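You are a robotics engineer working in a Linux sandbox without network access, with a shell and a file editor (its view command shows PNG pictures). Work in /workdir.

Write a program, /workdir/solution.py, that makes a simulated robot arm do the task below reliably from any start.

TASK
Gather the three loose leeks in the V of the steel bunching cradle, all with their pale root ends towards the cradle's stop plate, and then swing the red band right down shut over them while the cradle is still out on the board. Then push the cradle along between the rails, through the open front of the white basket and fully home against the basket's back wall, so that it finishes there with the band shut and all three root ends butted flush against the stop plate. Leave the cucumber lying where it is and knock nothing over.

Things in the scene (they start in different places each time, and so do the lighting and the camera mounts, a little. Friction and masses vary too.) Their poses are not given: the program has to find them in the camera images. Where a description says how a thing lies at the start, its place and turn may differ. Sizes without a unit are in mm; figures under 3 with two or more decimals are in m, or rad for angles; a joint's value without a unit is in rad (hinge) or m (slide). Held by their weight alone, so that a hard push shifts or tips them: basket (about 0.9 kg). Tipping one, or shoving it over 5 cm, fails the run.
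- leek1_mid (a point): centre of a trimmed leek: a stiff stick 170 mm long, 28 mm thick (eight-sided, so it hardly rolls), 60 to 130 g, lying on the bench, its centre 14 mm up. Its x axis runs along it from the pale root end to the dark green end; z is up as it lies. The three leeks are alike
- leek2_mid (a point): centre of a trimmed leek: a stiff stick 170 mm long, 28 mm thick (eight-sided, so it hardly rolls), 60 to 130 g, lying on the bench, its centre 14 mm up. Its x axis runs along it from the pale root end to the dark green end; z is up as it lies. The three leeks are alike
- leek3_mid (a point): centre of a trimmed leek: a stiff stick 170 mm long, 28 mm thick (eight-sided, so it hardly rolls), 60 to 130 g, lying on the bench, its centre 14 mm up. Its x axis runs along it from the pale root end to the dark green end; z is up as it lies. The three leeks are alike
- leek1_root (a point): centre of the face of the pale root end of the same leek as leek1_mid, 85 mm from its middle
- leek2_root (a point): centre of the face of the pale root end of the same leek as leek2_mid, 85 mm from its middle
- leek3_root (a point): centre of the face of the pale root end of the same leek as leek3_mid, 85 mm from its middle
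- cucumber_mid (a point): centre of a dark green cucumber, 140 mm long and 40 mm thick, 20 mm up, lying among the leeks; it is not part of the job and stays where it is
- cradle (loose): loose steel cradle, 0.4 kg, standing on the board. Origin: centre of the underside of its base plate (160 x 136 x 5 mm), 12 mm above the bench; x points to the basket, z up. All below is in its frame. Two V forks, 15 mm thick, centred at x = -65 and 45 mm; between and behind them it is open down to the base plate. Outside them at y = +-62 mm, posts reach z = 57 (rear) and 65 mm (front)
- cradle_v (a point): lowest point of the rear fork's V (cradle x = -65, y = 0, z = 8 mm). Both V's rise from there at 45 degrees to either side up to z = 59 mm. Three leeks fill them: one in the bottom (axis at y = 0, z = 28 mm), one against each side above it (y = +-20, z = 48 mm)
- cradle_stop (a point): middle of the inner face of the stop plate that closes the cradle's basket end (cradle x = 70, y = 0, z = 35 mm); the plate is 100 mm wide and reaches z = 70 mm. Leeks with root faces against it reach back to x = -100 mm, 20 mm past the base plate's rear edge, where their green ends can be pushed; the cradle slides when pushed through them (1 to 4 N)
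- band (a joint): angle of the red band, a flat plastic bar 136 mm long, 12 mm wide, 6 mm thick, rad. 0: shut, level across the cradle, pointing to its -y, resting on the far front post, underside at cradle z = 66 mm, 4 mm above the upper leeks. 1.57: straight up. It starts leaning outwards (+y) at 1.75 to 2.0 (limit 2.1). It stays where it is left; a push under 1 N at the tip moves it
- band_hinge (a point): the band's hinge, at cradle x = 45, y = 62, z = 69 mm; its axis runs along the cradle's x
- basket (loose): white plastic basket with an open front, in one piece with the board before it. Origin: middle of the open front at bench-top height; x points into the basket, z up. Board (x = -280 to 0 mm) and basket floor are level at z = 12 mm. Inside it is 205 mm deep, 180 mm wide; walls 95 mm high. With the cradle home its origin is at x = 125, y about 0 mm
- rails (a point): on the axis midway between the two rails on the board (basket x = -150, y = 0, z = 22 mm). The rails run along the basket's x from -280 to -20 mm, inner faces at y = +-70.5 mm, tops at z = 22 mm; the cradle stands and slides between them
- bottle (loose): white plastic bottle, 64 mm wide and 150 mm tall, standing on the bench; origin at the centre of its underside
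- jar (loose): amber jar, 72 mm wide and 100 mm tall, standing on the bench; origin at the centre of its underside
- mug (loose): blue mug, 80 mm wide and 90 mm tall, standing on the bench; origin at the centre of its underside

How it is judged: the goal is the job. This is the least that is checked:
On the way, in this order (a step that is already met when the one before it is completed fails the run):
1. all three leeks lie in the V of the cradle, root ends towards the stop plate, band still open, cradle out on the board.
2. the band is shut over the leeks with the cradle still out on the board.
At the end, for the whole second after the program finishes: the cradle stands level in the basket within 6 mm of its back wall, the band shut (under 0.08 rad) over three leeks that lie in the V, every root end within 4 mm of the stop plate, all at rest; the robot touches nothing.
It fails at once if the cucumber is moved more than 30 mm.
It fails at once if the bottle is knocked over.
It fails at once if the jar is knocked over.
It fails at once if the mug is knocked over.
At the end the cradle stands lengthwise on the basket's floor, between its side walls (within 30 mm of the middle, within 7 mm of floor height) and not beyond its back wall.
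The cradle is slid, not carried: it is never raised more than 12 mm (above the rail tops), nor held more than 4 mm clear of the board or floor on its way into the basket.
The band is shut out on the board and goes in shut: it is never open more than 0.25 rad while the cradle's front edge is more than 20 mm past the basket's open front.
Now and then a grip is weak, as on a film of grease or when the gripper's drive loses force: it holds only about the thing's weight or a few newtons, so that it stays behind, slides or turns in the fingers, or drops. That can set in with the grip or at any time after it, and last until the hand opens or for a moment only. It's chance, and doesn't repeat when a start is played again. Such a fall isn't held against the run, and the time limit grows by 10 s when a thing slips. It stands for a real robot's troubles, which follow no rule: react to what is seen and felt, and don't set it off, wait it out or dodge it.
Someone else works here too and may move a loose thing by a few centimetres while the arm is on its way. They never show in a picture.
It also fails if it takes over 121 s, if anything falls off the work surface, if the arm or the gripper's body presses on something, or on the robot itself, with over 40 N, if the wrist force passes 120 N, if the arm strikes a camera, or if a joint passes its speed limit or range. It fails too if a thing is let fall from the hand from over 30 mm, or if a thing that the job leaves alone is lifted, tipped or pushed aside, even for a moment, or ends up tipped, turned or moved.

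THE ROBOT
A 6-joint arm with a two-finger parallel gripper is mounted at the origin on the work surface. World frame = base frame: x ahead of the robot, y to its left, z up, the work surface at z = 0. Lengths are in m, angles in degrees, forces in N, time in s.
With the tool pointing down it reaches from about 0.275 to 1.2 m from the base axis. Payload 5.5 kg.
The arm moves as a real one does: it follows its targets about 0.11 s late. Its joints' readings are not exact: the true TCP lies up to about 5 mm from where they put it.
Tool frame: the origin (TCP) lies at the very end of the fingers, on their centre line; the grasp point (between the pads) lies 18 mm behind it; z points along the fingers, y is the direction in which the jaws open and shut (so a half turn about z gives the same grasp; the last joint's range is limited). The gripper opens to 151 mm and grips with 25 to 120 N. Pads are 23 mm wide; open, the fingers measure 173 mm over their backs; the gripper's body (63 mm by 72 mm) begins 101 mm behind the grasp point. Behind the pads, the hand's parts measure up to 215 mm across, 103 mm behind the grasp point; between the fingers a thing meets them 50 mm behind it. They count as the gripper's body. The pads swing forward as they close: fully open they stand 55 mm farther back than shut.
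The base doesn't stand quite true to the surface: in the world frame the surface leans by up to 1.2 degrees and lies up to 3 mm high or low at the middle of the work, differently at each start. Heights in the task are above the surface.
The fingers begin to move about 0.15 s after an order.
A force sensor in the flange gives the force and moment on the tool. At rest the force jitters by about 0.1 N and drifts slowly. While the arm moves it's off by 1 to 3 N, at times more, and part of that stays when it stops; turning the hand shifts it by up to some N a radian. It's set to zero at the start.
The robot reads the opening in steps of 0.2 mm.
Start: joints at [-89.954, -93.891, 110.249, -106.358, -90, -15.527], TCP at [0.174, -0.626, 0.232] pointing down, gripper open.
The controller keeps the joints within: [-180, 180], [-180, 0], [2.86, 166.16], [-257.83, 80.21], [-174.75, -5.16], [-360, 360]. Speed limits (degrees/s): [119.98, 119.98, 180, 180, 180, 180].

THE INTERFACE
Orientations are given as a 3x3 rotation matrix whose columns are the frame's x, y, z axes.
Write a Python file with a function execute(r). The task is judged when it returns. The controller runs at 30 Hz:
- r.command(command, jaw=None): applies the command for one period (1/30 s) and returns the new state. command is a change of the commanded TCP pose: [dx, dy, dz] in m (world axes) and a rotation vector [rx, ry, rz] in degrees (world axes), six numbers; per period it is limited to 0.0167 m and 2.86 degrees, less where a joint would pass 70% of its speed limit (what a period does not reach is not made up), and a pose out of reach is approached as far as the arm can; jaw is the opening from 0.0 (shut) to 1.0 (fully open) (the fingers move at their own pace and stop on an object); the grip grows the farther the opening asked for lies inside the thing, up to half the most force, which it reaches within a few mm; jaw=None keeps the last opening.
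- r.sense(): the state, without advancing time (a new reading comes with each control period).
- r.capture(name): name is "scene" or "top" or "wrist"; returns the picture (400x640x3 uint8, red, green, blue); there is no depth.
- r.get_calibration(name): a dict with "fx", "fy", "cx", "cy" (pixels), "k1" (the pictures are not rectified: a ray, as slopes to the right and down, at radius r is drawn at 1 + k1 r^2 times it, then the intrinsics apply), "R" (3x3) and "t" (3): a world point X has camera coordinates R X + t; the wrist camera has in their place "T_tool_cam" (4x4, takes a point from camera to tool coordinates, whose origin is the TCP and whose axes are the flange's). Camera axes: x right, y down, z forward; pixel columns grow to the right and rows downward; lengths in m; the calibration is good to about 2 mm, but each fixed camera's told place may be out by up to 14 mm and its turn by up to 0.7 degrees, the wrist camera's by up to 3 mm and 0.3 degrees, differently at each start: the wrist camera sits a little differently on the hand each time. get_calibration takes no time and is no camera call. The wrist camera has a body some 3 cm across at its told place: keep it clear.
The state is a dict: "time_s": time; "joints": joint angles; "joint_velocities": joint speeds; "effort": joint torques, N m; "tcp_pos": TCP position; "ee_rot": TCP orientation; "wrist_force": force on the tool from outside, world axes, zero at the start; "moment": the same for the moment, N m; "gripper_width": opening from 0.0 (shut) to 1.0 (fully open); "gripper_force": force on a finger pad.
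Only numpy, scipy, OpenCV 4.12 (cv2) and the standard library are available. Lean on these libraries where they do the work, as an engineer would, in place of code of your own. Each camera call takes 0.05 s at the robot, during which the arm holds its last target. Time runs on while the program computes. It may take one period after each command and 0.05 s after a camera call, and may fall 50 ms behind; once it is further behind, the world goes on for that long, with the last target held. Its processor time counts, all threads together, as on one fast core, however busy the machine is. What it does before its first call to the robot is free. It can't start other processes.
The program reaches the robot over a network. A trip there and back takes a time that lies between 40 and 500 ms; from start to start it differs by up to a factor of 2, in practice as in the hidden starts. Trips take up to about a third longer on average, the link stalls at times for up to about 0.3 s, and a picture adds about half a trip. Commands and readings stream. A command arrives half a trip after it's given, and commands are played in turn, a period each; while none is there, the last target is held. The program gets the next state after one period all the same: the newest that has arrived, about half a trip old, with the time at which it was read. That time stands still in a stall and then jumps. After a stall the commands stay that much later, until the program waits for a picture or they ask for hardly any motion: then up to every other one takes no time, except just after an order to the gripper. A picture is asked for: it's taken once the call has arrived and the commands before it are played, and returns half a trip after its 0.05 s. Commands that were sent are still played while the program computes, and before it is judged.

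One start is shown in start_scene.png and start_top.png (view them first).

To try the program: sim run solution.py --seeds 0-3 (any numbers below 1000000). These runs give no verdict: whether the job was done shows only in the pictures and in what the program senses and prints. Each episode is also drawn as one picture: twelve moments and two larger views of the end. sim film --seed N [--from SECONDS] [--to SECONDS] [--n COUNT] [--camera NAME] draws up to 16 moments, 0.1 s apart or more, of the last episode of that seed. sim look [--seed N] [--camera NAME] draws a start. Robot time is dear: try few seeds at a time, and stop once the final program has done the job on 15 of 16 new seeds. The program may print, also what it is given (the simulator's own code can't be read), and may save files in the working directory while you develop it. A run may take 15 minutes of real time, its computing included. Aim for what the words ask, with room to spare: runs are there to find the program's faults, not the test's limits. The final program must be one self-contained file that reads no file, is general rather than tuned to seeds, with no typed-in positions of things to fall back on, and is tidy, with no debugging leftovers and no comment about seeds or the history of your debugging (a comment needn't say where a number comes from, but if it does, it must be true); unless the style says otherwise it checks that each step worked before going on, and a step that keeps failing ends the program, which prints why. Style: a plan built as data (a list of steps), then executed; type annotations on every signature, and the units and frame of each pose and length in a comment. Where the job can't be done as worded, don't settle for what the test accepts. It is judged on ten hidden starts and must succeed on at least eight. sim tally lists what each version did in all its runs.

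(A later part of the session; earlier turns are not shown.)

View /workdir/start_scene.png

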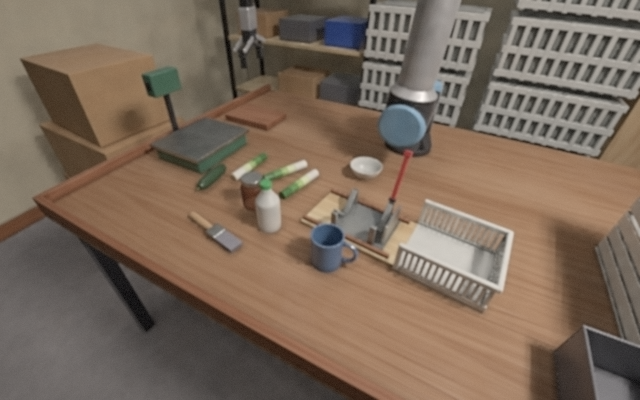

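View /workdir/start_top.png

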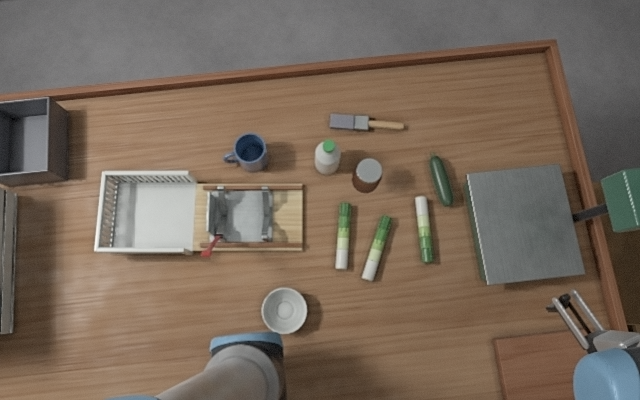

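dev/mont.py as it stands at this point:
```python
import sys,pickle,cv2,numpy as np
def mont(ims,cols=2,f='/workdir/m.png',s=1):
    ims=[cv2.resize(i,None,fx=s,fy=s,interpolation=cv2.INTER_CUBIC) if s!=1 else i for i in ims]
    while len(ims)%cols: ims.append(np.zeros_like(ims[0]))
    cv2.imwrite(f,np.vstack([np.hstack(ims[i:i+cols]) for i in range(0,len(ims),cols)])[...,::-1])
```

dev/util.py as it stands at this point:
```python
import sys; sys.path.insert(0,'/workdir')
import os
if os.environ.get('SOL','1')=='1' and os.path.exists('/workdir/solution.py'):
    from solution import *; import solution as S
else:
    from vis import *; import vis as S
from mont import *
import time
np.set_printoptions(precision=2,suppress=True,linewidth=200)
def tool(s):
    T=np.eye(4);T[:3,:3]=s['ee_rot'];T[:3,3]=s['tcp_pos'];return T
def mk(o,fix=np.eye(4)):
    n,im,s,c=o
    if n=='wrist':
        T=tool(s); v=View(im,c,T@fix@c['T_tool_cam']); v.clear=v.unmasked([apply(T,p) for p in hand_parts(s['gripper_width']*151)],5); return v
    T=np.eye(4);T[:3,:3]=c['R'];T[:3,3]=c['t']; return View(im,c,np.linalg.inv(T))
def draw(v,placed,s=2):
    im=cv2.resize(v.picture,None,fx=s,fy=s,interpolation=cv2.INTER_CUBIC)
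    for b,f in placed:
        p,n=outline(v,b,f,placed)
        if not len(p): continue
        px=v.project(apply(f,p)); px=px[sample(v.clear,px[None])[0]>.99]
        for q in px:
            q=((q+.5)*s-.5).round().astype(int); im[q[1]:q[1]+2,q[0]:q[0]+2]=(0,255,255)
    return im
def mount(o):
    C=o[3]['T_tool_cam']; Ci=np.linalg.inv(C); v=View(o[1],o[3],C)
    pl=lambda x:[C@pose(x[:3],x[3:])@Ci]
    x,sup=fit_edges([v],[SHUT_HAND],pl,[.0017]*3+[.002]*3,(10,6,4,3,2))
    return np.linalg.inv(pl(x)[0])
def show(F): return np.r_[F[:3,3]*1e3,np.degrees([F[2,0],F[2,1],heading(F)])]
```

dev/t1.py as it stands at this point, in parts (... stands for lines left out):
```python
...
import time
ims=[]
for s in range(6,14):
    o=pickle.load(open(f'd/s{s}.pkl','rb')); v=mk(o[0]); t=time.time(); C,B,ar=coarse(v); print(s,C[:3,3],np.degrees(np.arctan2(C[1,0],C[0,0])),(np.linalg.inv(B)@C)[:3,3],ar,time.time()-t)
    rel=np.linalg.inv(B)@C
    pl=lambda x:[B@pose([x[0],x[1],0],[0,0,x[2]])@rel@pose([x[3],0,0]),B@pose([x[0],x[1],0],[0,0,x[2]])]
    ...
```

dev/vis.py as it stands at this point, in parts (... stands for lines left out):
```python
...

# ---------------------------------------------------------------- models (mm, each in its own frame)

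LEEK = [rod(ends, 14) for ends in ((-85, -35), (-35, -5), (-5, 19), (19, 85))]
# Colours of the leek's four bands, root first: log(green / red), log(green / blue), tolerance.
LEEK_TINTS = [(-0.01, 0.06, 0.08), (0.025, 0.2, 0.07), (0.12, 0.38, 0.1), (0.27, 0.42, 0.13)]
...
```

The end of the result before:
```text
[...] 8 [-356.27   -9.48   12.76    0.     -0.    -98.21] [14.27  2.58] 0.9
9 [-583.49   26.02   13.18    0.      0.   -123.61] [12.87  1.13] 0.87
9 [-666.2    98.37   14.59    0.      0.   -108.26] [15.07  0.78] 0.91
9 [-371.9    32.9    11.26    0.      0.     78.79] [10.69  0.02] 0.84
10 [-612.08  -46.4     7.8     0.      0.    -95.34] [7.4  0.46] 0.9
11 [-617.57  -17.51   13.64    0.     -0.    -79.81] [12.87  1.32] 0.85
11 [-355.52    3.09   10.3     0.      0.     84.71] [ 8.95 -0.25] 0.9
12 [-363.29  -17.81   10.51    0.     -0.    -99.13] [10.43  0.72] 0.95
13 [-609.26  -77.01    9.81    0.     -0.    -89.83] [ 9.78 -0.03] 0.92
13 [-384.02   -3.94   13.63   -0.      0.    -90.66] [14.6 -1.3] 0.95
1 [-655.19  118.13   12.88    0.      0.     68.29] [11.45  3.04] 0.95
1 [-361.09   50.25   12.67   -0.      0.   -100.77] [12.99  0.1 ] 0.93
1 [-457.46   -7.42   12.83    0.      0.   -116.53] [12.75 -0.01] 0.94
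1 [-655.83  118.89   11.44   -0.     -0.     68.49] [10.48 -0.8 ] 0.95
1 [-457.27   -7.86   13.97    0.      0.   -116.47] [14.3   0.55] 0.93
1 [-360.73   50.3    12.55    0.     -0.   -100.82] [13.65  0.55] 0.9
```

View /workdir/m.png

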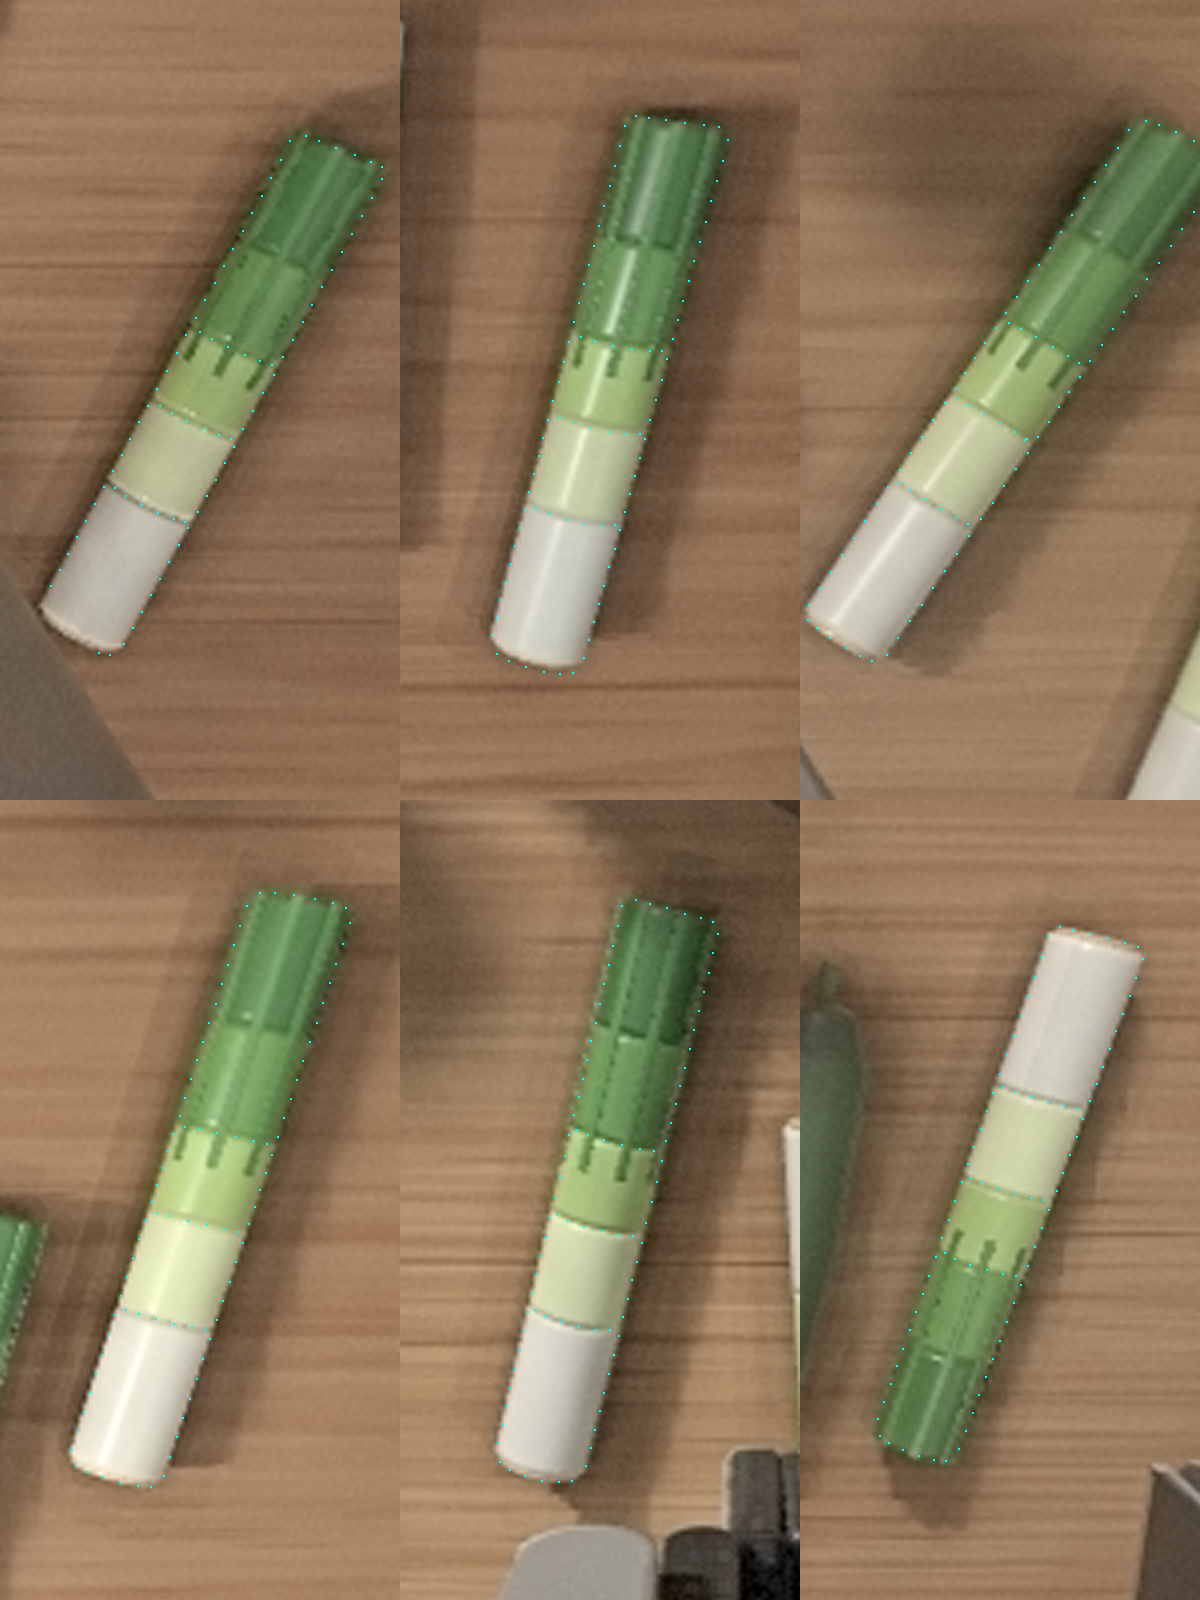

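```bash
cd /workdir/dev; sed -i 's/((-85, -35), (-35, -5), (-5, 19), (19, 85))/((-84, -35), (-35, -5), (-5, 20), (20, 85))/' vis.py
cat > ctl.py <<'E'


def clutter_points(view: View, bench: Array, known: Sequence[Placed]) -> Array:
    """Tops (m, world) of whatever is not wood and not `known`: narrow things count as low, wide ones as tall."""
    floor = height_on(bench, view.eye)
    things = ((view.warmth < 0.42 * view.wood_warmth) * view.unmasked(corners_of(known), 4)).astype(np.uint8)
    tops = []
    for width, widest_at, top in ((4 * MM, 20 * MM, 45 * MM), (48 * MM, 100 * MM, 150 * MM)):
        size = round(width / view.pixel_size(floor + widest_at)) | 1
        disc = cv2.getStructuringElement(cv2.MORPH_ELLIPSE, (size, size))
        blobs = cv2.morphologyEx(things, cv2.MORPH_OPEN, disc)
        marks = blobs - cv2.erode(blobs, None)
        marks[::5, ::5] = blobs[::5, ::5]
        points = view.lift(np.argwhere(marks)[:, ::-1], floor + widest_at)
        tops.append(points + (0, 0, top - widest_at))
    return np.vstack(tops)


def height_on(bench: Array, point: Array) -> float:
    """World height (m) of the bench top below a world point (m)."""
    return float(bench[2, 3] - bench[:2, 2] @ (point[:2] - bench[:2, 3]) / bench[2, 2])


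# ---------------------------------------------------------------- the arm

RATE = 30  # control periods per s
FULL_OPENING = 151.0  # mm
TOOL_DOWN = pose(turn=(np.pi, 0, 0))  # the tool in a frame whose z is up; the camera is on that frame's +x side
HALF_TURN = pose(turn=(0, 0, np.pi))


def to_coordinates(tool: Array) -> Array:
    """A downward tool pose as x, y, z (m), lean about world x and y (rad), and heading (rad)."""
    upright = tool @ TOOL_DOWN
    axis = np.cross((0, 0, 1), upright[:3, 2])
    lean = axis / np.sinc(np.arccos(np.clip(upright[2, 2], -1, 1)) / np.pi)
    return np.r_[tool[:3, 3], lean[:2], heading(pose(turn=-lean) @ upright)]


def from_coordinates(q: Array) -> Array:
    """The inverse of `to_coordinates`."""
    return pose(q[:3], (q[3], q[4], 0)) @ pose(turn=(0, 0, q[5])) @ TOOL_DOWN


class Arm:
    """Smooth moves, the gripper and the cameras."""

    def __init__(self, robot: Any) -> None:
        self.robot = robot
        self.state = robot.sense()
        self.target = to_coordinates(self.sensed_pose())
        base, last = np.radians(self.state["joints"][[0, 5]])
        self.wrist_offset = last - base + self.target[5]  # rad: last joint = first joint - heading + this
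        self.jaw = FULL_OPENING  # mm, as ordered
        self.mount = robot.get_calibration("wrist")["T_tool_cam"]  # the wrist camera, tool frame

    @property
    def tool(self) -> Array:
        """The commanded tool pose."""
        return from_coordinates(self.target)

    @property
    def opening(self) -> float:
        """The sensed opening (mm)."""
        return float(self.state["gripper_width"] * FULL_OPENING)

    @property
    def force(self) -> Array:
        """The sensed force on the tool (N, world axes)."""
        return np.asarray(self.state["wrist_force"])

    def sensed_pose(self) -> Array:
        tool = pose(self.state["tcp_pos"])
        tool[:3, :3] = self.state["ee_rot"]
        return tool

    def step(self, target: Array) -> None:
        """Command one period's move to new coordinates."""
        turn = cv2.Rodrigues(from_coordinates(target)[:3, :3] @ self.tool[:3, :3].T)[0][:, 0]
        self.state = self.robot.command([*(target[:3] - self.target[:3]), *np.degrees(turn)], self.jaw / FULL_OPENING)
        self.target = target

    def wait(self, seconds: float) -> None:
        for _ in range(round(seconds * RATE)):
            self.step(self.target)

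    def path(self, tools: Sequence[Array], speed: float) -> Array:
        """Coordinates, one row per period, of a rounded path through tool poses at up to `speed` (m/s)."""
        rows = [self.target]
        for tool in tools:
            start, end = rows[-1], to_coordinates(tool)
            bearing = np.arctan2(end[1], end[0])
            headings = end[5] + 2 * np.pi * np.arange(-2, 3)
            headings = headings[np.abs(bearing - headings + self.wrist_offset) < 320 * DEG]
            end[5] = headings[np.abs(headings - start[5]).argmin()]
            change = end - start
            wrist_turn = bearing - np.arctan2(start[1], start[0]) - change[5]
            seconds = max(np.linalg.norm(change[:3]) / speed, np.linalg.norm(change[3:]) / (80 * DEG),
                          abs(wrist_turn) / (105 * DEG))
            rows.extend(np.linspace(start, end, int(seconds * RATE) + 2)[1:])
        window = np.hanning(int(np.interp(speed, (0.02, 0.4), (5, 13))))[1:-1]
        padded = np.pad(rows, ((len(window) - 2, len(window) - 1), (0, 0)), "edge")
        return np.column_stack([np.convolve(column, window / window.sum(), "valid") for column in padded.T])

    def move(self, *tools: Array, speed: float = 0.4, until: Callable[[], bool] = lambda: False) -> bool:
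        """Move through tool poses at up to `speed` (m/s); False if `until` cut the move short."""
        for row in self.path(tools, speed):
            self.step(row)
            if until():
                return False
        return True

    def feels(self, newtons: float) -> Callable[[], bool]:
        """A test for the force having changed by so much from what it is now."""
        before = self.force.copy()
        return lambda: bool(np.linalg.norm(self.force - before) > newtons)

    def look(self) -> View:
        """A wrist picture, taken at rest, with the hand masked."""
        self.wait(0.2)
        picture = self.robot.capture("wrist")
        self.state = self.robot.sense()
        tool = self.sensed_pose()
        view = View(picture, self.robot.get_calibration("wrist"), tool @ self.mount)
        view.clear = view.unmasked([apply(tool, part) for part in hand_parts(min(self.opening, FULL_OPENING))], 4)
        return view

    def look_from_above(self) -> View:
        """A picture from the fixed top camera."""
        lens = self.robot.get_calibration("top")
        to_camera = pose(lens["t"])
        to_camera[:3, :3] = lens["R"]
        return View(self.robot.capture("top"), lens, np.linalg.inv(to_camera))


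# ---------------------------------------------------------------- the job


@dataclass(frozen=True)
class Seat:
    """A leek's place in the V: its axis (y, z in mm, cradle frame) at rest and where it is let go."""
    rest: tuple[float, float]
    release: tuple[float, float]


# The last leek is let go a little up the slope, which leaves a finger room beside its neighbour.
SEATS = (Seat((0, 28), (0, 30.5)), Seat((20, 48), (20.5, 52)), Seat((-20, 48), (-23, 54.5)))
GRIP_BELOW_AXIS = 7.0  # mm from a leek's axis down to the TCP: the fingers must clear the bottom leek
GRIP_OPENING = 24.0  # mm ordered to hold a leek
RELEASE_OPENING = 34.0  # mm
CLEAR_HEIGHT = 0.245  # m above the bench: over the open band
CARRY_HEIGHT = 0.175  # m above the bench: over the bottle


def in_v(y: float, z: float, gap: float) -> Array:
    """Pose (cradle frame) of a leek with its axis at y, z and its root `gap` from the stop plate (all mm)."""
    return at_mm(-15 - gap, y, z) @ HALF_TURN


def root_gap(leek: Array) -> float:
    """Distance (mm) from the root of a leek (pose in the cradle frame) to the stop plate."""
    return float(70 - apply(leek, (-85 * MM, 0, 0))[0] / MM)


@dataclass
class Job:
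    """The arm and what is known of the scene."""
    arm: Arm
    basket: Array = field(default_factory=pose)
    cradle: Array = field(default_factory=pose)
    band: float = 0.0  # rad
    loose: list[Array] = field(default_factory=list)  # rough poses of the leeks still to be loaded
    seated: dict[Seat, Array] = field(default_factory=dict)  # leek poses, cradle frame

    def over_cradle(self, x: float, y: float, z: float) -> Array:
        """Tool pose at a point (mm, cradle frame), pointing down with the camera towards the basket."""
        return self.cradle @ at_mm(x, y, z) @ TOOL_DOWN

    def above(self, tool: Array, height: float) -> Array:
        """A tool pose moved straight up or down to a height (m) above the bench."""
        return pose((0, 0, height_on(self.basket, tool[:3, 3]) + height - tool[2, 3])) @ tool

    def near_board(self, leek: Array) -> bool:
        """Whether any part of a leek lies over the board or the basket."""
        axis = apply(within(self.basket, leek), grid(span(0.085, 0.017), [0], [0]))
        return bool(((np.abs(axis[:, 1]) < 0.105) & (axis[:, 0] > -0.285) & (axis[:, 0] < 0.22)).any())

    def load(self) -> list[Placed]:
        """The band and the seated leeks, with poses in the cradle frame."""
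        return [(BAND, band_pose(np.eye(4), self.band)), *((LEEK, leek) for leek in self.seated.values())]

    def station(self) -> list[Placed]:
        """The basket, the cradle and all it carries."""
        carried = [(body, self.cradle @ frame) for body, frame in self.load()]
        return [(BASKET, self.basket), (CRADLE, self.cradle), *carried]


def track_station(job: Job, view: View, held: Sequence[Placed] = (), basket_in_view: bool = False) -> float:
    """Find the cradle again, even if it was moved by some cm; returns how far (m) it is from where it was."""
    before = job.cradle
    moves = grid(span(0.05, 0.005), span(0.04, 0.005), span(8 * DEG, 2 * DEG))
    cradle = snap_to_wood(view, CRADLE, before, moves, held)
    basket = cradle @ at_mm(-within(job.basket, before)[0, 3] / MM, 0, -12)
    if basket_in_view:
        basket = snap_to_wood(view, TRAY, basket, grid(span(0.06, 0.002), [0], [0]))
    job.basket, job.cradle = locate_station([view], basket, cradle, job.load(), held)
    return float(np.linalg.norm(job.cradle[:2, 3] - before[:2, 3]))


def find_seated(job: Job, view: View) -> None:
    """Work out from a picture which seats hold a leek, the upper ones first since they hide the bottom one."""
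    seated: dict[Seat, Array] = {}
    band = [(BAND, band_pose(job.cradle, job.band))]
    for seat in (*SEATS[1:], SEATS[0]):
        if len(seated) == 2:
            seated[seat] = job.seated.get(seat, in_v(*seat.rest, 2))
            break
        others = band + [(LEEK, job.cradle @ leek) for leek in seated.values()]
        clear = view.unmasked(corners_of(others), 1)
        guess, score = best_leek(view, clear, [job.cradle @ in_v(*seat.rest, 8)], grid(span(0.014, 0.001), [0], [0]))
        if score < LEEK_SEEN:
            continue
        leek, support = locate_leek([view], guess, (3 * MM, 2 * MM, 3 * MM, 0.3 * DEG, 1 * DEG),
                                    [*others, (CRADLE, job.cradle)], (5, 3, 2))
        leek = within(job.cradle, leek)
        ends = apply(leek, grid((-0.085, 0.085), [0], [0])) / MM
        miss = np.abs(ends[:, 1:] - seat.rest).max(0)
        trace("seat", seat.rest, score, support, root_gap(leek), ends[:, 1:].ravel())
        if support > 0.45 and miss[0] < 5 and miss[1] < 7 and -4 < root_gap(leek) < 20:
            seated[seat] = leek
    job.seated = seated if SEATS[0] in seated else {}


# ---------------------------------------------------------------- steps: getting ready


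def calibrate_wrist_camera(job: Job) -> None:
    """Correct the wrist camera's told mount by how it sees the shut fingers."""
    arm = job.arm
    arm.jaw = 0.0
    arm.wait(0.05)
    top = arm.look_from_above()
    job.basket, job.cradle = spot_station(top)
    job.loose = spot_leeks(top, job.basket)
    for _ in range(2 * RATE):
        if arm.opening < 20:
            break
        arm.wait(1 / RATE)
    told = arm.mount
    view = View(arm.look().picture, arm.robot.get_calibration("wrist"), told)

    def place(x: Array) -> list[Array]:
        return [told @ pose(x[:3], x[3:]) @ np.linalg.inv(told)]

    x, support = fit_edges([view], [SHUT_HAND], place, [1.7 * MM] * 3 + [0.12 * DEG] * 3, (10, 6, 4, 3, 2))
    trace("mount", x[:3] / MM, x[3:] / DEG, support, len(job.loose))
    if support < 0.3 or np.linalg.norm(x[:3]) > 7 * MM:
        raise StepFailed("the fingers do not look as expected in the wrist camera")
    arm.mount = within(place(x)[0], told)


def look_ahead(job: Job) -> View:
    """Go to where the wrist camera sees the front of the cradle and the basket's mouth, and look."""
    job.arm.move(job.above(job.over_cradle(40, 0, 0), CLEAR_HEIGHT))
    return job.arm.look()


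def look_at_v(job: Job) -> View:
    """Go to where the wrist camera sees the whole length of the V, and look."""
    job.arm.move(job.above(job.arm.tool, max(job.arm.tool[2, 3], 0.15)),
                 job.above(job.over_cradle(-65, 0, 0), CLEAR_HEIGHT))
    return job.arm.look()


def survey_station(job: Job) -> None:
    """Measure the basket and the cradle, height and lean included, from two viewpoints."""
    job.band = 1.9
    job.arm.jaw = 44.0
    ahead = look_ahead(job)
    track_station(job, ahead, basket_in_view=True)
    job.basket, job.cradle = locate_station([ahead], job.basket, job.cradle, level=True)
    behind = look_at_v(job)
    job.band = band_angle(behind, job.cradle)
    job.basket, job.cradle = locate_station([ahead, behind], job.basket, job.cradle, job.load(), level=True)
    trace("survey", show(job.cradle), show(within(job.basket, job.cradle)), job.band)


# ---------------------------------------------------------------- steps: loading a leek


@dataclass(frozen=True)
class Grasp:
    """How to take a leek: the TCP along and across it (m, leek frame), the opening and the room left (mm)."""
    along: float
    across: float
    opening: float
    room: float

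    def tool(self, leek: Array) -> Array:
        """The tool pose for a leek's pose; the camera is on the root's side."""
        return leek @ pose((self.along, self.across, -GRIP_BELOW_AXIS * MM)) @ HALF_TURN @ TOOL_DOWN


def plan_grasp(leek: Array, clutter: Array, solids: Sequence[Placed]) -> Grasp:
    """The grasp that leaves the hand most room while staying near the leek's middle.

    `clutter` are the tops (m, world) of things to keep clear of, `solids` modelled ones.
    """
    tops = apply(np.linalg.inv(leek), clutter) / MM
    tops = tops[(np.abs(tops[:, :2]) < 80).all(1)]
    spots = grid(np.arange(-32, 23, 3), span(4, 2), [0])  # mm, leek frame; further out it would not fit the cradle
    x, y = (np.abs(tops[:, axis] - spots[:, axis, None]) for axis in (0, 1))
    grasps = []
    for opening in (34, 37, 40, 43):
        half, tip = opening / 2, tip_setback(opening) - GRIP_BELOW_AXIS
        room = half - 14 - np.abs(spots[:, 1])
        probes = []
        for half_length, inner, outer, bottom in ((11.5, half, half + 11, tip), (19, half, half + 34, tip + 48)):
            sideways = np.hypot(np.maximum(x - half_length, 0), np.maximum(np.maximum(inner - y, y - outer), 0))
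            depth = np.maximum(x - half_length, y - outer).clip(max=0) * (sideways == 0)
            room = np.minimum(room, np.maximum(sideways + depth, bottom - tops[:, 2]).min(1, initial=np.inf))
            widths = np.outer(SIDES, (inner, (inner + outer) / 2, outer)).ravel()
            probes.append(grid(span(half_length, half_length), widths, bottom + np.array([0, 20, 50, 90])))
        hand = scatter(leek, spots * MM, np.vstack(probes) * MM)
        for body, frame in solids:
            local = apply(np.linalg.inv(frame), hand)
            for solid in body:
                room = np.minimum(room, solid.distance(local).min(1) / MM)
        grasps += [Grasp(along * MM, across * MM, opening, free) for (along, across, _), free in zip(spots, room)]
    return max(grasps, key=lambda g: min(g.room, 7) - 60 * abs(g.along) - 50 * abs(g.across))


def study_leek(job: Job, hint: Array) -> tuple[list[View], Array, Grasp, bool]:
    """Look at the leek near a rough pose from above.

    Returns the pictures, the leek's pose, the grasp for it, and whether it lies off the bench.
    """
    arm = job.arm
    level = slid(job.basket, (*within(job.basket, hint)[:2, 3], heading(within(job.basket, hint))))
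    hover = job.above(level @ at_mm(35, 0, 0) @ HALF_TURN @ TOOL_DOWN, CLEAR_HEIGHT)
    arm.move(job.above(arm.tool, CLEAR_HEIGHT), hover)
    views = [arm.look()]
    carried = job.station()[2:]
    leeks = spot_leeks(views[0], job.basket, carried, aloft=job.near_board(hint))

    def unlikeness(leek: Array) -> float:
        ends = grid((-0.085, 0.085), [0], [0])
        return float(np.linalg.norm((apply(leek, ends) - apply(hint, ends))[:, :2], axis=1).mean())

    if not leeks:
        raise StepFailed("no leek where one was expected")
    leek = min(leeks, key=unlikeness)
    leek, support = locate_leek(views, leek, (5 * MM, 4 * MM, 12 * MM, 0.01 * DEG, 3 * DEG), carried)
    aloft = within(job.basket, leek)[2, 3] > 21 * MM or job.near_board(leek)
    if aloft:
        arm.move(hover @ at_mm(0, 70, 0))
        views.append(arm.look())
        guesses = raised_leeks(views[0], leek, span(0.024, 0.004), span(32 * DEG, 4 * DEG))
        clears = [view.unmasked(corners_of(carried), 2) for view in views]
        leek = max(guesses, key=lambda guess: sum(leek_match(view, clear, guess, np.zeros((1, 3)))[0]
                                                  for view, clear in zip(views, clears)))
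        leek, support = locate_leek(views, leek, (5 * MM, 4 * MM, 8 * MM, 8 * DEG, 3 * DEG), job.station())
    if support < 0.4:
        raise StepFailed("the leek's outline does not match the picture")
    clutter = clutter_points(views[0], job.basket, [(LEEK, leek), *job.station()])
    grasp = plan_grasp(leek, clutter, job.station())
    trace("study", show(within(job.basket, leek)), support, grasp, aloft)
    return views, leek, grasp, aloft


def holds_leek(arm: Arm) -> bool:
    return GRIP_OPENING + 1.5 < arm.opening < 33


def pick_leek(job: Job, hint: Array) -> Array:
    """Take the leek near a rough pose and lift it; returns its pose in the tool frame."""
    arm = job.arm
    for _ in range(4):
        arm.jaw = 43.0
        views, leek, grasp, aloft = study_leek(job, hint)
        if grasp.room < -1:
            raise StepFailed("there is no room for the fingers beside the leek")
        arm.jaw = grasp.opening
        ready = grasp.tool(leek) @ at_mm(0, 0, -42)
        arm.move(job.above(ready, 0.17), ready)
        close = arm.look()
        hint, score = best_leek(close, close.clear, [leek], grid(span(0.012, 0.002), span(0.012, 0.002), [0]))
        hint, support = locate_leek([close], hint, (4 * MM, 3 * MM, 3 * MM, 0.01 * DEG, 2 * DEG), job.station())
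        trace("close", show(within(leek, hint)), score, support)
        if score < LEEK_SEEN or support < 0.4 or np.abs(within(leek, hint)[:2, 3]).max() > 5 * MM:
            print("The leek has moved; looking again.")
            continue
        pitch = 3 * DEG if aloft else 0.01 * DEG
        leek, _ = locate_leek([*views, close], hint, (2 * MM, 2 * MM, 3 * MM, pitch, 1 * DEG), job.station(), (3, 2))
        leek, _ = locate_leek([close], leek, (2 * MM, 2 * MM, 0.01 * MM, 0.01 * DEG, 1 * DEG), job.station(), (2,))
        trace("final", show(within(job.basket, leek)))
        tool = grasp.tool(leek)
        speed = 0.1 if grasp.room > 3 and not aloft else 0.025
        if not arm.move(tool @ at_mm(0, 0, -30), tool, speed=speed, until=arm.feels(10)):
            print("The fingers met something on the way down; looking again.")
            arm.move(ready, speed=0.2)
            continue
        arm.wait(0.1)
        arm.jaw = GRIP_OPENING
        arm.wait(0.45)
        arm.move(tool @ at_mm(0, 0, -20), job.above(tool, CLEAR_HEIGHT if aloft else CARRY_HEIGHT), speed=0.3)
        trace("lifted", arm.opening, arm.state["gripper_force"])
        if holds_leek(arm):
            return at_mm(grasp.along / MM, 0, -GRIP_BELOW_AXIS) @ HALF_TURN @ TOOL_DOWN
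        print("The leek stayed behind; trying again.")
    raise StepFailed("the leek could not be picked up")


def measure_in_hand(arm: Arm, view: View, expected: Array) -> Array:
    """The held leek's pose in the tool frame, given where it should be."""
    if not holds_leek(arm):
        raise StepFailed("the leek slipped out of the hand")
    tool = arm.sensed_pose()
    pads = tool @ at_mm(0, 0, -GRIP_BELOW_AXIS)
    swings = [pads @ pose(turn=(0, swing, 0)) @ within(pads, tool @ expected) for swing in span(60 * DEG, 5 * DEG)]
    moves = grid(span(0.02, 0.002), [0], [0])
    leek, score = best_leek(view, view.clear, [tool @ expected], moves)
    swung, swung_score = best_leek(view, view.clear, swings, moves)
    if swung_score > score + 0.04:
        leek, score = swung, swung_score
    leek, support = locate_leek([view], leek, (4 * MM, 1 * MM, 3 * MM, 4 * DEG, 0.7 * DEG), reaches=(7, 5, 3, 2))
    trace("in hand", show(within(tool @ expected, leek)), score, swung_score, support, arm.opening)
    if score < LEEK_SEEN or support < 0.4:
        raise StepFailed("the leek is not seen in the hand")
    return within(tool, leek)


def place_leek(job: Job, seat: Seat, in_hand: Array) -> None:
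    """Lay the held leek (pose in the tool frame) in a seat."""
    arm = job.arm

    def tool_for(z: float, gap: float) -> Array:
        return job.cradle @ in_v(seat.release[0], z, gap) @ np.linalg.inv(in_hand)

    def lost() -> bool:
        return not holds_leek(arm)

    route = [job.above(tool_for(105, 7), arm.tool[2, 3] - height_on(job.basket, arm.target))]
    for _ in range(3):
        if not arm.move(*route, tool_for(105, 7), until=lost):
            raise StepFailed("the leek slipped out of the hand")
        view = arm.look()
        in_hand = measure_in_hand(arm, view, in_hand)
        route = []
        moved = track_station(job, view, [(LEEK, arm.sensed_pose() @ in_hand)])
        trace("station", moved / MM, show(job.cradle))
        if moved < 8 * MM:
            break
    height = seat.release[1]
    bumped = arm.feels(8)
    if (arm.move(tool_for(90, 7), tool_for(height + 18, 6), speed=0.15, until=lost)
            and not arm.move(tool_for(height, 1.5), speed=0.035, until=lambda: lost() or bumped())):
        trace("bumped or lost", arm.force, arm.opening)
        arm.move(arm.tool @ at_mm(0, 0, -4), speed=0.1)
    arm.wait(0.1)
    arm.jaw = RELEASE_OPENING
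    arm.wait(0.4)
    arm.move(arm.tool @ at_mm(0, 0, -25), speed=0.12)
    arm.jaw = 43.0


def load_leek(job: Job) -> None:
    """Move the loose leek nearest to the cradle into the next free seat."""
    if not job.loose:
        raise StepFailed("no loose leek is in sight")
    job.loose.sort(key=lambda leek: np.linalg.norm(leek[:2, 3] - job.cradle[:2, 3]))
    in_hand = pick_leek(job, job.loose.pop(0))
    place_leek(job, next(seat for seat in SEATS if seat not in job.seated), in_hand)


def check_loaded(count: int, job: Job) -> None:
    """See that `count` leeks lie in the V, and note where the others are."""
    job.arm.jaw = 43.0
    view = look_at_v(job)
    track_station(job, view)
    job.band = band_angle(view, job.cradle)
    find_seated(job, view)
    if len(job.seated) + len(job.loose) < 3:
        strays = [leek for leek in spot_leeks(view, job.basket, job.station()[2:], aloft=True) if job.near_board(leek)]
        known = job.station()[1:] + [(LEEK, leek) for leek in strays]
        job.loose = strays + spot_leeks(job.arm.look_from_above(), job.basket, known)
        trace("stock", len(strays), [show(within(job.basket, l)) for l in job.loose])
    if len(job.seated) < count:
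        raise StepFailed(f"{len(job.seated)} leeks lie in the V, not {count}")


# ---------------------------------------------------------------- steps: the band and the push


def shut_band(job: Job) -> None:
    """Sweep the band over with the shut fingertips, and press it down until it is felt to stop."""
    arm = job.arm
    arm.jaw = 0.0

    def touching(angle: float) -> Array:
        """Tool pose with the fingertips' leading edge on the band's back, 100 mm from the hinge."""
        edge = apply(band_pose(np.eye(4), angle), (0, -100 * MM, 3 * MM)) / MM
        return job.over_cradle(45, edge[1] + 10.5, edge[2])

    if job.band > 1.3:
        outside = 62 - 140 * np.cos(min(job.band + 0.05, 2.1)) + 32  # mm, cradle y
        arm.move(job.over_cradle(-15, outside, 215), job.over_cradle(45, outside, 168))
        arm.move(touching(np.pi / 2), speed=0.15)
    else:
        start = touching(job.band + 0.25)
        arm.move(job.above(start, CLEAR_HEIGHT), start)
    angles = np.linspace(min(job.band + 0.2, 1.5), 0.16, 12)
    if not arm.move(*map(touching, angles), speed=0.13, until=arm.feels(12)):
        arm.move(arm.tool @ at_mm(0, 0, -30))
        raise StepFailed("the band jams")
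    arm.move(touching(0.04), speed=0.025, until=arm.feels(6))
    arm.wait(0.3)
    felt = not arm.move(touching(-0.04), speed=0.004, until=arm.feels(3))
    trace("band", felt, show(within(job.cradle, arm.sensed_pose())), arm.force)
    arm.move(arm.tool @ at_mm(0, 0, -40), speed=0.2)


def check_band(job: Job) -> None:
    """See that the band is shut, and measure the basket's mouth for the push."""
    job.band = 0.0
    view = look_ahead(job)
    track_station(job, view, basket_in_view=True)
    job.band = band_angle(view, job.cradle)
    trace("band angle", job.band, show(within(job.basket, job.cradle)))
    if job.band > 0.07:
        raise StepFailed(f"the band stands {job.band:.2f} rad open")


def push_home(job: Job) -> None:
    """Push on the three green ends at once until the cradle is felt to meet the back wall."""
    arm = job.arm
    arm.jaw = 7.0
    behind = -111.5  # mm, cradle x of the TCP when it touches leeks that are flush with the stop plate
    slack = max(0.0, *map(root_gap, job.seated.values()))
    start = job.over_cradle(behind - slack - 7, 0, 33)
    arm.move(job.above(start, 0.15), start @ at_mm(0, 0, -45))
    if not arm.move(start, speed=0.08, until=arm.feels(10)):
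        arm.move(start @ at_mm(0, 0, -80))
        raise StepFailed("something is in the way behind the cradle")

    def at_depth(short: float) -> Array:
        """Tool pose that leaves the cradle `short` (mm) of home."""
        return job.basket @ at_mm(125 + behind - short, 0, 12 + 32) @ TOOL_DOWN

    arm.wait(0.2)
    jammed = arm.feels(20)
    arm.move(job.over_cradle(behind + 4, 0, 33), speed=0.03, until=jammed)
    arm.move(at_depth(slack + 8), speed=0.08, until=jammed)
    arm.move(at_depth(2), speed=0.012, until=jammed)
    arm.move(at_depth(-2), speed=0.005, until=jammed)
    arm.wait(0.2)
    arm.move(arm.tool @ at_mm(-12, 0, 0), speed=0.05)
    job.cradle = job.basket @ at_mm(125, 0, 12)


def check_home(job: Job) -> None:
    """See that the cradle stands at the back wall with the band shut and the roots flush."""
    job.arm.jaw = 43.0
    view = look_at_v(job)
    job.basket, job.cradle = locate_station([view], job.basket, job.cradle, job.load())
    job.band = band_angle(view, job.cradle)
    find_seated(job, view)
    short = 125 - within(job.basket, job.cradle)[0, 3] / MM
    trace("home", show(within(job.basket, job.cradle)), job.band, show(job.basket))


# ---------------------------------------------------------------- the plan


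@dataclass(frozen=True)
class Step:
    """One step of the plan: an action, a check of its outcome, and how often it may be tried."""
    name: str
    act: Callable[[Job], None]
    check: Callable[[Job], None] | None = None  # None: the action checks itself
    attempts: int = 2


PLAN = [
    Step("calibrate the wrist camera", calibrate_wrist_camera),
    Step("survey the cradle", survey_station),
    Step("load the first leek", load_leek, partial(check_loaded, 1), attempts=4),
    Step("load the second leek", load_leek, partial(check_loaded, 2), attempts=4),
    Step("load the third leek", load_leek, partial(check_loaded, 3), attempts=4),
    Step("shut the band", shut_band, check_band, attempts=3),
    Step("push the cradle home", push_home, check_home, attempts=3),
]


def attempt(step: Step, job: Job) -> bool:
    """Try a step once. Its check has the last word, and brings what is known of the scene up to date."""
    worked = False
    for action in filter(None, (step.act, step.check)):
        try:
            action(job)
            worked = True
        except StepFailed as trouble:
            print(f"{step.name}: {trouble}")
            worked = False
    return worked


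def execute(r: Any) -> None:
    """Carry out the plan; a step that keeps failing ends it."""
    job = Job(Arm(r))
    for step in PLAN:
        if not any(attempt(step, job) for _ in range(step.attempts)):
            print(f"Stopped: could not {step.name} in {step.attempts} attempts.")
            return
        print(f"{job.arm.state['time_s']:5.1f} s  done: {step.name}")
E
cat > harness.txt <<'E'


import pickle as _pk, os as _os, traceback as _tb
np.set_printoptions(precision=2,suppress=True,linewidth=200)
_R=[None]
def show(F): return np.r_[F[:3,3]*1e3,np.degrees([F[2,0],F[2,1],heading(F)])]
def trace(*a):
    print('   ',round(_R[0].sense()['time_s'],1) if _R[0] else '',*[round(float(x),2) if isinstance(x,(float,np.floating)) else x for x in a])
class _Rec:
    def __init__(s,r): s.r=r; s.caps=[]; s.log=[]
    def sense(s): return s.r.sense()
    def get_calibration(s,n): return s.r.get_calibration(n)
    def command(s,c,jaw=None):
        st=s.r.command(c,jaw); s.log.append((list(c),jaw,st)); return st
    def capture(s,n):
        im=s.r.capture(n); s.caps.append((n,im,s.r.sense(),s.r.get_calibration(n))); return im
_execute=execute
def execute(r):
    rec=_Rec(r); _R[0]=r
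    try: _execute(rec)
    except Exception: print(_tb.format_exc())
    finally:
        k=int(abs(r.get_calibration('top')['t'][0])*1e6)%100000
        _pk.dump((rec.caps,rec.log),open(f'/workdir/dev/d/run_{k}.pkl','wb')); print('rec',k)
E
cat vis.py ctl.py > src.py
cat > run.sh <<'E'
#!/bin/bash
cd /workdir; cat dev/src.py dev/harness.txt > dev/prog.py; sim run dev/prog.py --seeds $1 > dev/out.txt 2>&1; cat dev/out.txt >> dev/all.txt
python3 - <<'P'
import re,os
seed=None
for l in open('/workdir/dev/out.txt'):
    m=re.match(r'seed (\d+):',l)
    if m: seed=m.group(1)
    m=re.search(r'rec (\d+)',l)
    if m: os.replace(f'/workdir/dev/d/run_{m.group(1)}.pkl',f'/workdir/dev/d/r{seed}.pkl')
P
cat dev/out.txt
E
chmod +x run.sh
cat > util.py <<'E'
import os; os.environ['OMP_NUM_THREADS']='1'; os.environ['OPENBLAS_NUM_THREADS']='1'
import src as S
from src import *
from mont import *
import time
cv2.setNumThreads(1)
np.set_printoptions(precision=2,suppress=True,linewidth=200)
def show(F): return np.r_[F[:3,3]*1e3,np.degrees([F[2,0],F[2,1],heading(F)])]
def trace(*a): print('   ',*[round(float(x),2) if isinstance(x,(float,np.floating)) else x for x in a])
S.show=show;S.trace=trace
def tool(s):
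    T=np.eye(4);T[:3,:3]=s['ee_rot'];T[:3,3]=s['tcp_pos'];return T
def mk(o,fix=np.eye(4)):
    n,im,s,c=o
    if n=='wrist':
        T=tool(s); v=View(im,c,T@fix@c['T_tool_cam']); v.clear=v.unmasked([apply(T,p) for p in hand_parts(s['gripper_width']*151)],4); return v
    T=np.eye(4);T[:3,:3]=c['R'];T[:3,3]=c['t']; return View(im,c,np.linalg.inv(T))
def draw(v,placed,s=2):
    im=cv2.resize(v.picture,None,fx=s,fy=s,interpolation=cv2.INTER_CUBIC)
    for b,f in placed:
        p,n=outline(v,b,f,placed)
        if not len(p): continue
        px=v.project(apply(f,p)); px=px[sample(v.clear,px[None])[0]>.99]
        for q in px:
            q=((q+.5)*s-.5).round().astype(int); im[q[1]:q[1]+2,q[0]:q[0]+2]=(0,255,255)
    return im
def mount(o):
    C=o[3]['T_tool_cam']; Ci=np.linalg.inv(C); v=View(o[1],o[3],C)
    pl=lambda x:[C@pose(x[:3],x[3:])@Ci]
    x,sup=fit_edges([v],[SHUT_HAND],pl,[.0017]*3+[.002]*3,(10,6,4,3,2))
    return np.linalg.inv(pl(x)[0])
def load(s): return pickle.load(open(f'/workdir/dev/d/r{s}.pkl','rb'))
E
cat > t5.py <<'E'
from util import *
P=pickle.load(open('P.pkl','rb')); fx={k[0]:k[3] for k in pickle.load(open('keep.pkl','rb'))}
ims=[]
for s in range(6,14):
    o=pickle.load(open(f'd/s{s}.pkl','rb')); B,C=P[s]
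    vs=[mk(x,fx[s]) for x in o[3:]]; a=[band_angle(v,C) for v in vs]; print(s,a)
    if s in(7,12): ims+=[draw(v,[(BAND,band_pose(C,x))],3)[200:900,:900] for v,x in zip(vs,a)]
    v=mk(o[2],fx[s])
    for l in spot_leeks(v,B):
        l,_=locate_leek([v],l,(.005,.004,.012,1e-4,.05)); t=time.time(); st=[(BASKET,B),(CRADLE,C)]
        print('   ',plan_grasp(l,clutter_points(v,B,[(LEEK,l)]+st),st),round(time.time()-t,2), show(within(B,l))[2])
mont(ims)
q=np.array([.5,.1,.2,.2,-.3,2.]); print(to_coordinates(from_coordinates(q)))
g=Grasp(.01,0,40,1); print(np.linalg.inv(g.tool(np.eye(4))), at_mm(10,0,-7)@HALF_TURN@TOOL_DOWN)
E
python3 t5.py
```

```text
6 [1.84, 1.92]
    Grasp(along=np.float64(0.001), across=np.float64(0.0), opening=43, room=np.float64(7.5)) 0.26 10.85458256523428
    Grasp(along=np.float64(-0.032), across=np.float64(0.0), opening=43, room=np.float64(7.188684715926105)) 0.27 10.999236761486083
7 [1.84, 1.8800000000000001]
    Grasp(along=np.float64(0.001), across=np.float64(0.0), opening=43, room=np.float64(7.5)) 0.22 9.402866044372754
    Grasp(along=np.float64(0.001), across=np.float64(0.0), opening=43, room=np.float64(7.5)) 0.21 11.086779920440813
    Grasp(along=np.float64(0.001), across=np.float64(0.0), opening=43, room=np.float64(7.5)) 0.21 12.756109342652296
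8 [1.7, 1.76]
    Grasp(along=np.float64(0.001), across=np.float64(0.0), opening=43, room=np.float64(7.5)) 0.23 15.082800091950697
    Grasp(along=np.float64(0.001), across=np.float64(0.0), opening=43, room=np.float64(7.5)) 0.13 14.699216466406108
9 [1.6600000000000001, 1.68]
    Grasp(along=np.float64(0.001), across=np.float64(0.0), opening=43, room=np.float64(7.5)) 0.25 15.900224370577494
    Grasp(along=np.float64(0.001), across=np.float64(0.0), opening=43, room=np.float64(7.5)) 0.27 17.349789050410564
    Grasp(along=np.float64(0.001), across=np.float64(0.0), opening=43, room=np.float64(7.5)) 0.2 13.598661421365925
10 [1.82, 1.84]
    Grasp(along=np.float64(0.001), across=np.float64(0.0), opening=43, room=np.float64(7.5)) 0.13 11.849270130377436
    Grasp(along=np.float64(0.001), across=np.float64(0.0), opening=43, room=np.float64(7.5)) 0.13 15.42989418213175
    Grasp(along=np.float64(0.001), across=np.float64(0.0), opening=43, room=np.float64(7.5)) 0.13 12.044672258898277
11 [1.96, 1.98]
    Grasp(along=np.float64(0.001), across=np.float64(0.0), opening=43, room=np.float64(7.5)) 0.13 18.63935805200084
    Grasp(along=np.float64(0.001), across=np.float64(0.0), opening=43, room=np.float64(7.5)) 0.13 13.217360890947777
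12 [1.8800000000000001, 1.98]
    Grasp(along=np.float64(0.001), across=np.float64(0.0), opening=43, room=np.float64(7.5)) 0.13 13.019199620613145
    Grasp(along=np.float64(0.001), across=np.float64(0.0), opening=43, room=np.float64(7.5)) 0.14 12.43526592841719
    Grasp(along=np.float64(0.001), across=np.float64(0.0), opening=43, room=np.float64(7.5)) 0.14 13.428076660098334
13 [1.84, 1.8800000000000001]
    Grasp(along=np.float64(0.001), across=np.float64(0.0), opening=43, room=np.float64(7.5)) 0.14 12.973156969205187
    Grasp(along=np.float64(0.001), across=np.float64(0.0), opening=43, room=np.float64(7.5)) 0.14 14.448095232033827
    Grasp(along=np.float64(0.001), across=np.float64(0.0), opening=43, room=np.float64(7.5)) 0.14 11.12420071584407
[ 0.5  0.1  0.2  0.2 -0.3  2. ]
[[-1.    0.    0.    0.01]
 [ 0.    1.    0.   -0.  ]
 [ 0.    0.   -1.   -0.01]
 [ 0.    0.    0.    1.  ]] [[-1.    0.    0.    0.01]
 [ 0.    1.    0.    0.  ]
 [ 0.    0.   -1.   -0.01]
 [ 0.    0.    0.    1.  ]]
```

View /workdir/m.png

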